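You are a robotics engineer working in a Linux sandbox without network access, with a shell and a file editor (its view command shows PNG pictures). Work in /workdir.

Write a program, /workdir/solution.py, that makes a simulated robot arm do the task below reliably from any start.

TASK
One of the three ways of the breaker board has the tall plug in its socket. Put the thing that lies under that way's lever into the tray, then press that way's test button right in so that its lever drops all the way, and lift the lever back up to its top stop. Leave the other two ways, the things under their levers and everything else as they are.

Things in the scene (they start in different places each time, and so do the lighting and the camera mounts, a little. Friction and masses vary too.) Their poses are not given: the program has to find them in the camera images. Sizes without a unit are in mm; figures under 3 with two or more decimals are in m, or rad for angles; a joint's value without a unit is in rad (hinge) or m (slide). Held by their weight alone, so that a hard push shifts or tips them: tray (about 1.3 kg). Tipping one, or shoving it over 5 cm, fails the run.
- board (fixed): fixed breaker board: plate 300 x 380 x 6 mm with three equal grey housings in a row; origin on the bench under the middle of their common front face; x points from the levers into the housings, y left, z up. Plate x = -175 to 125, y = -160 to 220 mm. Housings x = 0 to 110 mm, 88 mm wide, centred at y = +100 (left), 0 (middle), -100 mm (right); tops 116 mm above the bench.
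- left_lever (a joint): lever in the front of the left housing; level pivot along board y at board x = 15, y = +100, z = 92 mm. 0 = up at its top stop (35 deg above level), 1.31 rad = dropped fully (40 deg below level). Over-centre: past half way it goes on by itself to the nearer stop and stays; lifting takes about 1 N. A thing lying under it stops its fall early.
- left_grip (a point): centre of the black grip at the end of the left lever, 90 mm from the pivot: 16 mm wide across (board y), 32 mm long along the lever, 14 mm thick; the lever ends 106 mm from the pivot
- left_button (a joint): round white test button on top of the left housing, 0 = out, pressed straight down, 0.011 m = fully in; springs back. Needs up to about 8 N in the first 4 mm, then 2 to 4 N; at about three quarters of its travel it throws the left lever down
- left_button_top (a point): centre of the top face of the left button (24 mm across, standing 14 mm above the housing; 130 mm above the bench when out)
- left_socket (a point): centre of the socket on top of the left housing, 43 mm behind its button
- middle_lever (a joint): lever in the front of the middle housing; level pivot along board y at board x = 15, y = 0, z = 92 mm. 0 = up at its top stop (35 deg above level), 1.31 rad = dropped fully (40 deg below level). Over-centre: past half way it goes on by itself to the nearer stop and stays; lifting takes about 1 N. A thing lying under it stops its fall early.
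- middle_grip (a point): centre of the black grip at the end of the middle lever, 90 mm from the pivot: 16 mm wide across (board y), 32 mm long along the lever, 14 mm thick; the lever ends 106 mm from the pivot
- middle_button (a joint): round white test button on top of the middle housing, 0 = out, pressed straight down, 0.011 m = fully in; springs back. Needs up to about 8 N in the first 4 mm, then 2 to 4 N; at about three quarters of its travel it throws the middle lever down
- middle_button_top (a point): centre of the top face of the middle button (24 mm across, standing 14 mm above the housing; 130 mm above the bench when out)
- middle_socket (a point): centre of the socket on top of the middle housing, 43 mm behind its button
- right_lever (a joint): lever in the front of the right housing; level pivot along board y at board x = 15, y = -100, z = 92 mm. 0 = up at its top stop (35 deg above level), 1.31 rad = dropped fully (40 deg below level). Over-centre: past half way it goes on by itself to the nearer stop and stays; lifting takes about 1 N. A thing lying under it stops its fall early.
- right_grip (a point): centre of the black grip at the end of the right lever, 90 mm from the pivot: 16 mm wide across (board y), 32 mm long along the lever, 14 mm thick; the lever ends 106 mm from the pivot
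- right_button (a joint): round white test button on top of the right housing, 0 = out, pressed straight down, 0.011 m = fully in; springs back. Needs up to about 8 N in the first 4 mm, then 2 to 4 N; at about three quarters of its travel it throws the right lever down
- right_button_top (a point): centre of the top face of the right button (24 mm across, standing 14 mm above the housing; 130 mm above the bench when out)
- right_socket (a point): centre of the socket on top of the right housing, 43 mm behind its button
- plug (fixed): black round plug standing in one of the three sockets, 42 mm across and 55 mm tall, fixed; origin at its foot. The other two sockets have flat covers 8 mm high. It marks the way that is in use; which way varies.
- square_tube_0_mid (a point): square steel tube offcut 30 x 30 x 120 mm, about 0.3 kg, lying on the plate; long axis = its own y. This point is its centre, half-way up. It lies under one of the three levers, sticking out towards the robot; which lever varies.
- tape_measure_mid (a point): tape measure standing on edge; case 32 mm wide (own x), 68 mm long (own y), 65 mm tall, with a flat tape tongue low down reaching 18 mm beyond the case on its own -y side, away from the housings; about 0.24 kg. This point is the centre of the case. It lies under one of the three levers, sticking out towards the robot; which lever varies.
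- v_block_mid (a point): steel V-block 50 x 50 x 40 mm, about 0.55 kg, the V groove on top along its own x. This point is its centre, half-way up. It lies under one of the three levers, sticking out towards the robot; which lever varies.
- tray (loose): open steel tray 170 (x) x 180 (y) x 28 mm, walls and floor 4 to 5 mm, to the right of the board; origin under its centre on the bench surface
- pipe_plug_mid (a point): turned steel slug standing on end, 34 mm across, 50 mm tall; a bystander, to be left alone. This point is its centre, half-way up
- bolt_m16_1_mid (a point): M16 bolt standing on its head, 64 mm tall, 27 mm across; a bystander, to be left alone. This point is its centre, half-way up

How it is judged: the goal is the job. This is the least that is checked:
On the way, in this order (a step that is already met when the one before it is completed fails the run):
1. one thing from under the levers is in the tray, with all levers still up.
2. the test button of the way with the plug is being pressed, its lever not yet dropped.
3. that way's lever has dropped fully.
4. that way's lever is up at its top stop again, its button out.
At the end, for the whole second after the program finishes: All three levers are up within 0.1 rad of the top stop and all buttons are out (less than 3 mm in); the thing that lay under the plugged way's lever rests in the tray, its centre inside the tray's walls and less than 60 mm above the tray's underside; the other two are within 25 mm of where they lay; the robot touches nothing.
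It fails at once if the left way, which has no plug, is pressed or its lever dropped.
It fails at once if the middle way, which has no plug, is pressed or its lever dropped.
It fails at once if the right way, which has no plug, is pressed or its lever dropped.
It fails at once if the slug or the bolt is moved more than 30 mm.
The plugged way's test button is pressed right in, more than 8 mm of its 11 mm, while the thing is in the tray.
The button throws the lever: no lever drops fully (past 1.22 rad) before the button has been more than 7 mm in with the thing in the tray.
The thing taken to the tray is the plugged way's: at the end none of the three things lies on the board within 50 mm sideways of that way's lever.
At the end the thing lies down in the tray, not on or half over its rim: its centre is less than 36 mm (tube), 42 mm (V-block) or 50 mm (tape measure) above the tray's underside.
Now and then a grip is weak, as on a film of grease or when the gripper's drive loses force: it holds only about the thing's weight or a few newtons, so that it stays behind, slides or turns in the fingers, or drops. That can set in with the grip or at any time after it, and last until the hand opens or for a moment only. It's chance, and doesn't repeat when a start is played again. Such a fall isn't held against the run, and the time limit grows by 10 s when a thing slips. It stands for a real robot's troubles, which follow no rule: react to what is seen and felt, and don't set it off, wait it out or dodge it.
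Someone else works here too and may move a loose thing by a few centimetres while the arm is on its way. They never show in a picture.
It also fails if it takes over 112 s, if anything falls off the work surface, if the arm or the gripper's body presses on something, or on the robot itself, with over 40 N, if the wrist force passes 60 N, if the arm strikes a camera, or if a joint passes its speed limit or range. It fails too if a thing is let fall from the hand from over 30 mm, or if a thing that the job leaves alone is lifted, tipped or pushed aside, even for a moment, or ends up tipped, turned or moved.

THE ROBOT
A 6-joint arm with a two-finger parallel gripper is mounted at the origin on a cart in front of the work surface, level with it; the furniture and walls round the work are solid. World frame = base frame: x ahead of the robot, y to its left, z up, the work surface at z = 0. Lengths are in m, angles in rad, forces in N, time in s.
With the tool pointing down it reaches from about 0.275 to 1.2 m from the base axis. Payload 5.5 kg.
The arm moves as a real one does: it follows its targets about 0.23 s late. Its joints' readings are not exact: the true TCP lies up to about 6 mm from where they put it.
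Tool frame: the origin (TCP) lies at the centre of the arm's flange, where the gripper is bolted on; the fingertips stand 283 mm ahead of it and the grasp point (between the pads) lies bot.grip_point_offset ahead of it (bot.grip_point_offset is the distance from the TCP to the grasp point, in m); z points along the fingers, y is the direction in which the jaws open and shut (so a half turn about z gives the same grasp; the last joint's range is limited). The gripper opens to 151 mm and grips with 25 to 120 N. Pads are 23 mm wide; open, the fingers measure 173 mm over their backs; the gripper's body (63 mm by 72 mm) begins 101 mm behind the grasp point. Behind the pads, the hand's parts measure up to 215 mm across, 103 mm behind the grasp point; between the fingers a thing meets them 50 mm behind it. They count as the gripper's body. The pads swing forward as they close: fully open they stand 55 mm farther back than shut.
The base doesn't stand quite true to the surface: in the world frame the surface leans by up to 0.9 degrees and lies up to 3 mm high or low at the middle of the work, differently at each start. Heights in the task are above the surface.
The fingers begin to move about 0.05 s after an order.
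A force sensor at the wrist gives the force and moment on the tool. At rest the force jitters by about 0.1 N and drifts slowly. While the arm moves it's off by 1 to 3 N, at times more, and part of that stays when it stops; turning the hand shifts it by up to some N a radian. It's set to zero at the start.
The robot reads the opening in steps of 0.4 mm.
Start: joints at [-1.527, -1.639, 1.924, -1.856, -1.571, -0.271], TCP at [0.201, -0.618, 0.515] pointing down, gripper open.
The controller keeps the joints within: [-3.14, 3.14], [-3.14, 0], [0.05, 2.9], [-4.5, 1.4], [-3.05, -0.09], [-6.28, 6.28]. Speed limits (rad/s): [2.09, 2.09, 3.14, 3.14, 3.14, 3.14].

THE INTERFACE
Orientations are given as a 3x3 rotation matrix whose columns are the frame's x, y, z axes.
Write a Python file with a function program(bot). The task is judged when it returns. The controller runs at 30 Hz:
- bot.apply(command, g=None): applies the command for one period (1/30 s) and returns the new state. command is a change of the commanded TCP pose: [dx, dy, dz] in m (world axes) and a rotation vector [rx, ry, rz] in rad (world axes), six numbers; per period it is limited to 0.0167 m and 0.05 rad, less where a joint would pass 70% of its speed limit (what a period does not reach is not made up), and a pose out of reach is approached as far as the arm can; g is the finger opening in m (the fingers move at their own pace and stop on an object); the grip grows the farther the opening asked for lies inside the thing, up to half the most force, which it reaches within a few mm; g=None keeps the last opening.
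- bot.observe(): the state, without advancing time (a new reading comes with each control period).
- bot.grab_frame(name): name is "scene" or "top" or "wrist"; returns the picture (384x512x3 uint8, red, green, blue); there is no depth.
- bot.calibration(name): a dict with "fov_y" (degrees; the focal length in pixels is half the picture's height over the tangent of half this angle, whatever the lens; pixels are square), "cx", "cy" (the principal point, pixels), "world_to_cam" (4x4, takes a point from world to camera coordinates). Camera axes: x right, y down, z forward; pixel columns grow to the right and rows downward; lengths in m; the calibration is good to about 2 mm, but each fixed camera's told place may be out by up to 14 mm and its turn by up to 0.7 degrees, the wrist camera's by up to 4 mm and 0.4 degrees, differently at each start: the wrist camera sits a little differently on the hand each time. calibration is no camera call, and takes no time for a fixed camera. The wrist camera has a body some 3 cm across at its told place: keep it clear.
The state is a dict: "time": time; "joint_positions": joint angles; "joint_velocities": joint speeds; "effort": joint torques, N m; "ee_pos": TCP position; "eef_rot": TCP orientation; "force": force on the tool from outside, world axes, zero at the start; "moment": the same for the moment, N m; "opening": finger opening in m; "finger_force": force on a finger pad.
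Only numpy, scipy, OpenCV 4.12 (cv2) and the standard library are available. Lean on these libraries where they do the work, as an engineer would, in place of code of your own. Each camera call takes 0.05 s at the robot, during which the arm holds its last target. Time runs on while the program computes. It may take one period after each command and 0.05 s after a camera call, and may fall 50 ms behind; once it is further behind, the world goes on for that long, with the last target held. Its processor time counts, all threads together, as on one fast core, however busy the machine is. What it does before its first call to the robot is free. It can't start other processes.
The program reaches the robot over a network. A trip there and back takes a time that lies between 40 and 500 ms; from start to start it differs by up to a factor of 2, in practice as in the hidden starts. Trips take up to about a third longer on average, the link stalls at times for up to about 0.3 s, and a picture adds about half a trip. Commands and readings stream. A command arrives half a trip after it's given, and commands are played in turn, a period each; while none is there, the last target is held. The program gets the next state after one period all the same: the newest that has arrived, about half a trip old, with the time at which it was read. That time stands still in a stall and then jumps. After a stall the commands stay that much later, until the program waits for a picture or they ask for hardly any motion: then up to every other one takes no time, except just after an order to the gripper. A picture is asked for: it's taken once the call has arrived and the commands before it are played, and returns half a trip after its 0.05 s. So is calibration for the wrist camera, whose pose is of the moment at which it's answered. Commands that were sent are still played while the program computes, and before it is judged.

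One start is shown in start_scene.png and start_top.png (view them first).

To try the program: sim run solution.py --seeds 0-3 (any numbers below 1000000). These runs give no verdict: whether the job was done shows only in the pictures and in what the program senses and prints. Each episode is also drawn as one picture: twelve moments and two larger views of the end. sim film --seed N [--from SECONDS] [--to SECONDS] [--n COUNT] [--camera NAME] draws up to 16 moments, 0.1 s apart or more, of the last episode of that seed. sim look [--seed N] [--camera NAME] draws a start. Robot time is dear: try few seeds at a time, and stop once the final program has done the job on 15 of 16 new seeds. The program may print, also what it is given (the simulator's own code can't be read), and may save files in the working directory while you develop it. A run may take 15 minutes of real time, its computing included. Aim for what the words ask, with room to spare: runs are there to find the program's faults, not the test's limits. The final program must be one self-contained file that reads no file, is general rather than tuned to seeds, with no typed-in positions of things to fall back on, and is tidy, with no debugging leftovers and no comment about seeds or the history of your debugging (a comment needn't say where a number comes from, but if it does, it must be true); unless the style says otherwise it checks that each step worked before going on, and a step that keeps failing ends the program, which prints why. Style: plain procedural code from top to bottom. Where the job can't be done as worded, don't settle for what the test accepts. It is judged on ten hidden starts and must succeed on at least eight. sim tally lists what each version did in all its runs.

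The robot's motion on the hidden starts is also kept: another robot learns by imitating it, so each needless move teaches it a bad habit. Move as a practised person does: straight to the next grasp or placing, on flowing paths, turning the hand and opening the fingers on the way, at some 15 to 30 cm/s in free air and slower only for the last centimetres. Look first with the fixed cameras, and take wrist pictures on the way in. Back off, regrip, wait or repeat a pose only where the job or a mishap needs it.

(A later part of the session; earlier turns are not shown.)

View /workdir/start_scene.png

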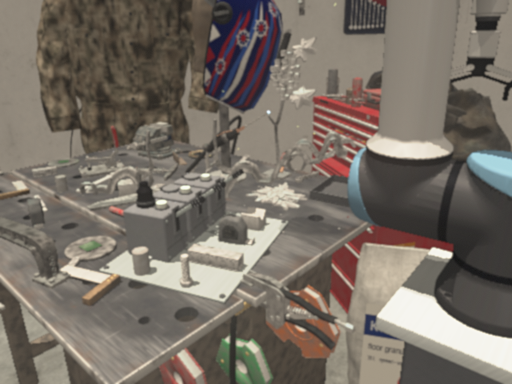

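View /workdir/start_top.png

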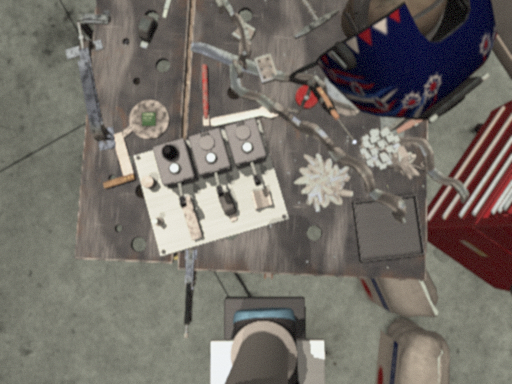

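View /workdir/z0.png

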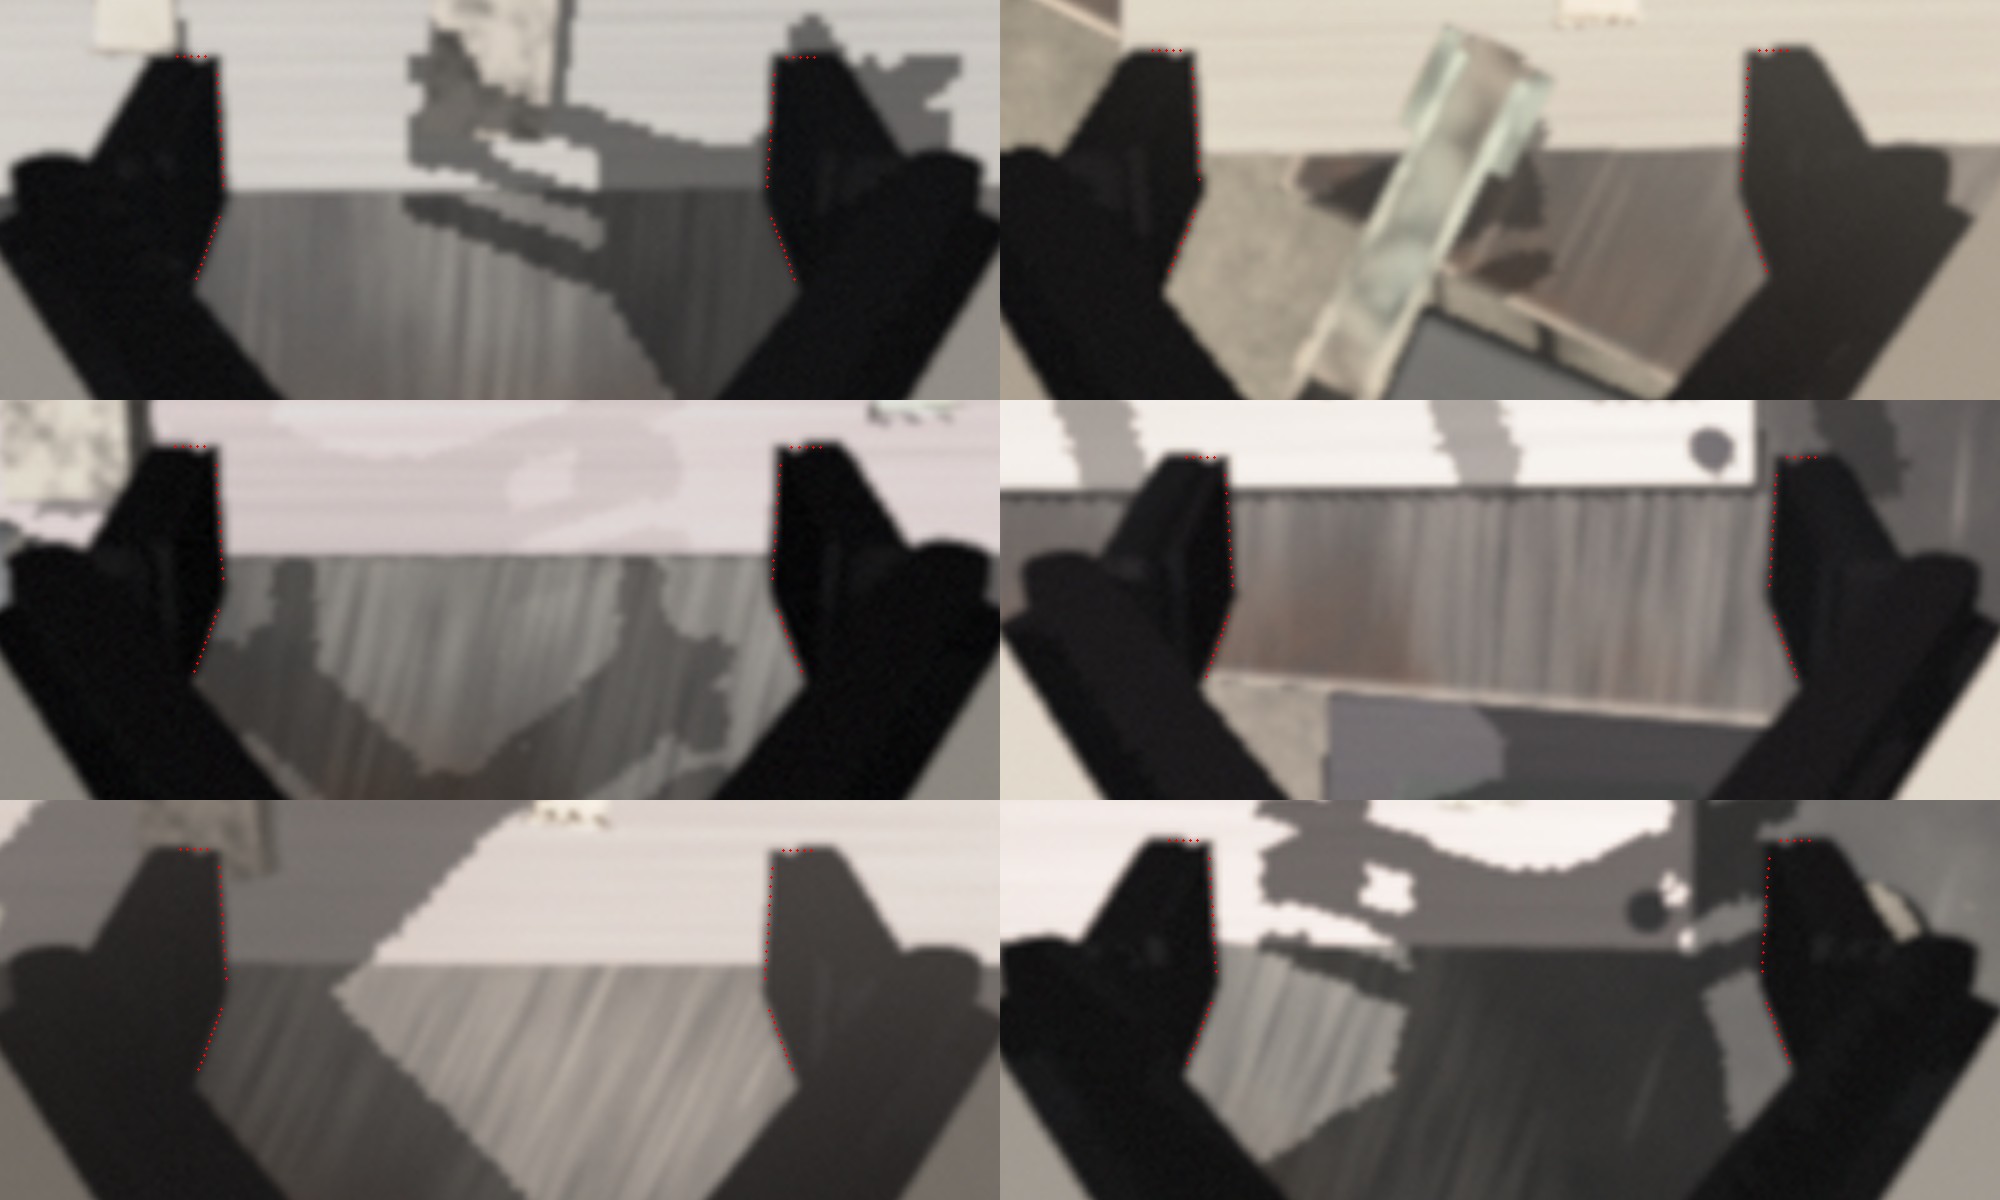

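```bash
cd /workdir; python3 - <<'E'
s=open('solution.py').read()
a=s.index("    best, board = -np.inf, None");b=s.index("    board = refine(view, BOARD, board, (0.01, 0.01, 0.002")
s=s[:a]+'''    yaws, scores = np.radians(np.arange(-60, 61, 2)), []
    for yaw in yaws:
        points = buttons[:, None] + at(frame(yaw=yaw), marks - marks[1])
        contrast = sample(blobs, project(view, points)) * (1, 1, 1, -1, -1, -1)
        scores.append(3 * contrast.min(1) + contrast.mean(1))
    guesses = [frame(*buttons[i], yaws[np.argmax(scores, 0)[i]]) @ frame(*-marks[1])
               for i in np.argsort(-np.max(scores, 0))[:8]]
    fits = [search([view], BOARD, guess, 0.004, 0, 0.004, 0.025, 1) for guess in guesses]
    board = max(fits, key=lambda fit: fit[0])[1]
'''+s[b:]
s=s.replace("[:150]]","[:800]]").replace("""    marks = [(BUTTON_X, y, BUTTON_Z) for y in WAYS.values()] + [lever_frame(y, UP)[:3, 3] for y in WAYS.values()]
""","""    marks = np.array([(BUTTON_X, y, BUTTON_Z) for y in WAYS.values()]
                     + [lever_frame(y, UP)[:3, 3] for y in WAYS.values()])
""").replace("(0, 0), 2.5) - cv2.GaussianBlur(log, (0, 0), 5.5)","(0, 0), 2) - cv2.GaussianBlur(log, (0, 0), 4.5)")
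open('solution.py','w').write(s)
open('dbg.py','w').write(s.replace("    board = max(fits,","    print(np.sort(np.max(scores,0))[::-1][:3],np.array([f[0] for f in fits]))\n    board = max(fits,"))
E
sed 's/from solution/from dbg/' t3.py > t3d.py; python3 t3d.py
```

View /workdir/z0.png

```text
[0.93 0.4  0.39] [ 0.55  0.12  0.04  0.07 -0.03  0.03  0.08  0.02]
0 middle [606.02 112.03] [ 463.11 -321.24] [2 0 1] 0.43
[1.08 0.36 0.35] [ 0.51  0.07 -0.01 -0.01  0.01  0.05  0.06  0.07]
1 left [581.27 182.62] [ 435.79 -278.55] [2 1 0] 0.45
[1.02 0.38 0.36] [ 0.5   0.04 -0.01  0.03 -0.03  0.05  0.04  0.04]
2 middle [586.46 117.6 ] [ 459.65 -294.79] [2 1 0] 0.44
[0.95 0.36 0.31] [0.5  0.06 0.06 0.02 0.04 0.01 0.04 0.01]
3 right [563.99  97.79] [ 446.27 -311.37] [0 1 2] 0.44
[0.74 0.41 0.38] [0.5  0.   0.01 0.02 0.06 0.   0.07 0.  ]
4 left [607.55 134.17] [ 447.48 -273.48] [0 1 2] 0.46
[0.93 0.51 0.43] [ 0.52  0.36  0.05 -0.02  0.05  0.06  0.06  0.04]
5 middle [607.93 152.09] [ 456.79 -346.03] [2 0 1] 0.43
[0.67 0.29 0.27] [ 0.52  0.02 -0.03  0.05  0.05  0.07  0.03  0.01]
6 middle [591.67 113.36] [ 451.79 -329.18] [0 1 2] 0.44
[0.96 0.6  0.45] [0.47 0.31 0.01 0.1  0.05 0.02 0.02 0.02]
7 right [599.62 161.15] [ 455.48 -348.97] [0 1 2] 0.47
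[0.74 0.34 0.3 ] [ 0.53 -0.01  0.06 -0.01  0.1   0.02  0.02  0.05]
8 middle [579.83 162.62] [ 447.09 -349.29] [2 0 1] 0.53
[0.83 0.28 0.27] [ 0.53  0.04  0.32  0.03  0.21  0.05 -0.    0.02]
9 left [627.66 118.62] [ 464.53 -301.98] [2 0 1] 0.51
[0.98 0.39 0.37] [ 0.53  0.04  0.04 -0.01  0.02  0.06  0.04  0.04]
10 middle [616.93 111.49] [ 447.97 -281.36] [0 2 1] 0.55
[1.17 0.33 0.3 ] [ 0.52 -0.03  0.1  -0.01  0.03  0.02  0.04  0.05]
11 right [550.02 129.08] [ 427.35 -344.81] [0 1 2] 0.46
[0.82 0.55 0.38] [ 0.52  0.05  0.04  0.34 -0.03  0.04  0.04  0.07]
12 left [576.16 175.98] [ 459.78 -291.23] [0 1 2] 0.45
[0.93 0.57 0.32] [ 0.5   0.32  0.06  0.03 -0.01  0.05  0.33 -0.02]
13 left [625.62 167.34] [ 470.13 -291.78] [1 0 2] 0.45
[0.89 0.37 0.33] [ 0.5  -0.01  0.03  0.05  0.31 -0.01  0.02  0.04]
14 middle [605.56 132.74] [ 463.95 -267.97] [0 2 1] 0.43
[0.76 0.32 0.3 ] [ 0.53  0.07  0.05  0.06  0.04 -0.    0.04  0.03]
15 middle [600.66 161.12] [ 460.81 -326.35] [2 0 1] 0.43
[0.93 0.4  0.39] [ 0.55  0.12  0.04  0.07 -0.03  0.03  0.08  0.02]
d/e000.pkl cal [-0.34  0.41 -2.81]
   look 0.48 [601.07 108.72   2.47] [ 0.3  -0.12  2.04] lever 35 0.0 [0.48 0.07]
         tape 0.55 [-87.  98.] tube 0.41 [-105.    3.] V-bl 0.59 [-98. -94.]
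   tray0 0.47 [ 454.58 -326.54   -3.55] [-9.71  0.89 -3.39]
   tray1 0.42 [ 456.99 -325.17   -0.3 ] [-7.17  2.04 -0.15]
   pre 0.4 [600.9  108.53   2.23] [0.26 0.13 1.91] lever 35 0.0 [ 0.45 -0.01]
         tape 0.44 [-88.  98.] tube 0.39 [-120.    4.] V-bl 0.51 [-96. -94.]
   g40 0.43 [601.23 108.55   3.22] [ 0.24 -0.36  1.9 ] lever 35 0.0 [0.47 0.02]
         tape 0.5 [-87.  98.] tube 0.4 [-110.    3.] V-bl 0.59 [-98. -94.]
   tray2 0.52 [ 456.99 -326.93   -1.74] [-7.34  0.28 -1.59]
   tray3 0.47 [ 455.19 -326.63   -2.31] [-9.11  0.74 -2.15]
[1.08 0.36 0.35] [ 0.51  0.07 -0.01 -0.01  0.01  0.05  0.06  0.07]
d/e001.pkl cal [ 0.25 -3.38 -2.18]
   look 0.44 [595.56 163.2   -0.29] [-0.17  0.22 24.98] lever 35 0.5 [ 0.37 -0.01]
         tape 0.58 [-90.  99.] V-bl 0.57 [-96.   6.] tube 0.58 [ -97. -103.]
   tray0 0.51 [ 436.01 -312.05    1.62] [-20.51 -10.92  -0.54]
   tray1 0.48 [ 442.31 -309.85    1.5 ] [-14.06  -9.17  -0.64]
   pre 0.34 [595.54 163.01   1.24] [-0.34 -0.31 24.79] lever 35 0.0 [ 0.37 -0.08]
         tape 0.52 [-90.  99.] V-bl 0.63 [-96.   6.] tube 0.45 [ -96. -102.]
   g40 0.39 [595.39 163.26   0.22] [-0.12 -0.05 24.93] lever 35 0.5 [ 0.35 -0.03]
         tape 0.61 [-90.  99.] V-bl 0.61 [-97.   6.] tube 0.57 [ -96. -103.]
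   tray2 0.5 [ 441.92 -311.4     0.97] [-14.56 -10.68  -1.17]
   tray3 0.48 [ 439.78 -311.05    0.3 ] [-16.67 -10.18  -1.85]
[0.67 0.29 0.27] [ 0.52  0.02 -0.03  0.05  0.05  0.07  0.03  0.01]
d/e002.pkl cal [ 1.66  0.68 -4.61]
   look 0.46 [595.28 113.73   0.81] [-0.11  0.12 10.74] lever 35 0.0 [0.43 0.04]
         tube 0.54 [-98. 105.] V-bl 0.5 [-98.  -4.] tape 0.55 [ -87. -103.]
   tray0 0.47 [ 441.67 -323.4    -0.77] [-11.63   4.42  -2.82]
   tray1 0.53 [ 448.29 -325.79    0.54] [-4.96  2.2  -1.51]
   pre 0.4 [596.92 114.62   0.85] [-0.07  0.41 11.09] lever 35 0.0 [0.47 0.03]
         tube 0.5 [-100.  105.] V-bl 0.51 [-101.   -3.] tape 0.41 [ -90. -102.]
   g40 0.42 [595.03 113.72   2.41] [-0.17 -0.19 10.72] lever 35 0.0 [0.41 0.01]
         tube 0.53 [-98. 104.] V-bl 0.49 [-98.  -3.] tape 0.49 [ -87. -102.]
   tray2 0.57 [ 447.76 -325.77    1.22] [-5.49  2.2  -0.82]
   tray3 0.57 [ 446.16 -325.03    0.42] [-7.1   2.91 -1.63]
[1.17 0.33 0.3 ] [ 0.52 -0.03  0.1  -0.01  0.03  0.02  0.04  0.05]
d/e003.pkl cal [-1.25  1.09 -0.9 ]
   look 0.45 [569.41 123.86  -5.95] [-1.16 -0.39  1.85] lever 35 0.0 [0.44 0.01]
         tube 0.51 [-94. 101.] V-bl 0.54 [-96.  -1.] tape 0.55 [-89. -97.]
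   tray0 0.45 [ 440.69 -351.76    1.86] [-3.96 -2.42 -0.71]
   tray1 0.44 [ 445.45 -350.23   -0.14] [ 0.74 -0.73 -2.71]
   pre 0.38 [569.25 125.25  -4.49] [-0.95 -1.08  2.01] lever 35 0.0 [ 0.47 -0.04]
         tube 0.51 [-93. 100.] V-bl 0.62 [-95.  -1.] tape 0.55 [-89. -96.]
   g40 0.39 [569.19 124.37  -4.87] [-1.13 -0.86  1.86] lever 35 0.0 [ 0.42 -0.03]
         tube 0.56 [-94. 100.] V-bl 0.58 [-96.  -1.] tape 0.55 [-89. -96.]
   tray2 0.49 [ 445.33 -349.4    -0.14] [ 0.6   0.09 -2.69]
   tray3 0.46 [ 441.49 -346.97    3.72] [-3.26  2.35  1.24]
[0.89 0.37 0.33] [ 0.5  -0.01  0.03  0.05  0.31 -0.01  0.02  0.04]
d/e004.pkl cal [-0.01  0.32 -1.38]
   look 0.45 [612.69 114.9   -1.14] [-0.81 -0.42 22.65] lever 35 0.0 [ 0.36 -0.12]
         tube 0.49 [-92.  98.] tape 0.42 [-86.  -1.] V-bl 0.55 [-100.  -95.]
   tray0 0.42 [ 456.03 -287.36    1.2 ] [-13.17  -0.01   0.1 ]
   tray1 0.48 [ 457.36 -283.37    2.32] [-11.15   3.67   1.25]
   pre 0.38 [612.85 115.07  -1.13] [-0.82 -0.2  22.59] lever 35 0.0 [ 0.38 -0.08]
         tube 0.34 [-114.   96.] tape 0.46 [-87.   1.] V-bl 0.56 [-100.  -96.]
   g40 0.4 [612.67 114.83  -1.12] [-0.77 -0.15 22.57] lever 35 0.0 [ 0.39 -0.13]
         tube 0.48 [-93.  98.] tape 0.49 [-86.  -1.] V-bl 0.54 [-100.  -96.]
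   tray2 0.5 [ 457.06 -282.94    1.42] [-11.38   4.15   0.36]
   tray3 0.43 [ 456.75 -286.33    0.28] [-12.29   0.89  -0.82]
[0.95 0.36 0.31] [0.5  0.06 0.06 0.02 0.04 0.01 0.04 0.01]
d/e005.pkl cal [ 2.13 -0.62 -3.02]
   look 0.43 [564.84 103.82  -4.67] [-0.41 -0.67 15.69] lever 35 0.0 [ 0.48 -0.02]
         tube 0.53 [-95. 102.] V-bl 0.52 [-93.  -3.] tape 0.62 [-85. -99.]
   tray0 0.42 [ 426.53 -286.08   -8.25] [-21.    16.26  -3.21]
   tray1 0.49 [ 428.92 -287.97   -7.75] [-18.39  14.68  -2.74]
   pre 0.36 [564.59 104.44  -2.44] [-0.14 -1.03 15.76] lever 35 0.0 [ 0.48 -0.  ]
         tube 0.46 [-107.  102.] V-bl 0.54 [-91.  -3.] tape 0.57 [ -85. -100.]
   g40 0.41 [564.72 104.29  -2.97] [-0.21 -1.24 15.75] lever 35 0.0 [ 0.46 -0.08]
         tube 0.52 [-95. 101.] V-bl 0.57 [-92.  -3.] tape 0.58 [-85. -99.]
   tray2 0.46 [ 428.77 -287.45   -7.71] [-18.6   15.17  -2.7 ]
   tray3 0.46 [ 426.87 -287.14   -7.42] [-20.52  15.24  -2.38]
[0.93 0.4  0.39] [ 0.55  0.12  0.04  0.07 -0.03  0.03  0.08  0.02]
d/f000.pkl cal [-0.41  0.07 -2.3 ]
   look 0.37 [601.26 110.06   2.64] [0.26 0.06 1.91] lever 35 0.0 [ 0.4  -0.06]
         tape 0.49 [-86.  98.] tube 0.46 [-99.   2.] V-bl 0.58 [-97. -94.]
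   tray 0.44 [ 454.55 -328.25   -0.7 ] [-9.29 -2.51 -1.6 ]
   dropped 0.49 [600.66 108.27   2.38] [0.44 0.05 2.11] lever -40 0.0 [0.26 0.4 ]
   end 0.51 [600.59 108.3    2.77] [ 0.29 -0.13  1.91] lever 35 0.0 [0.44 0.  ]
```

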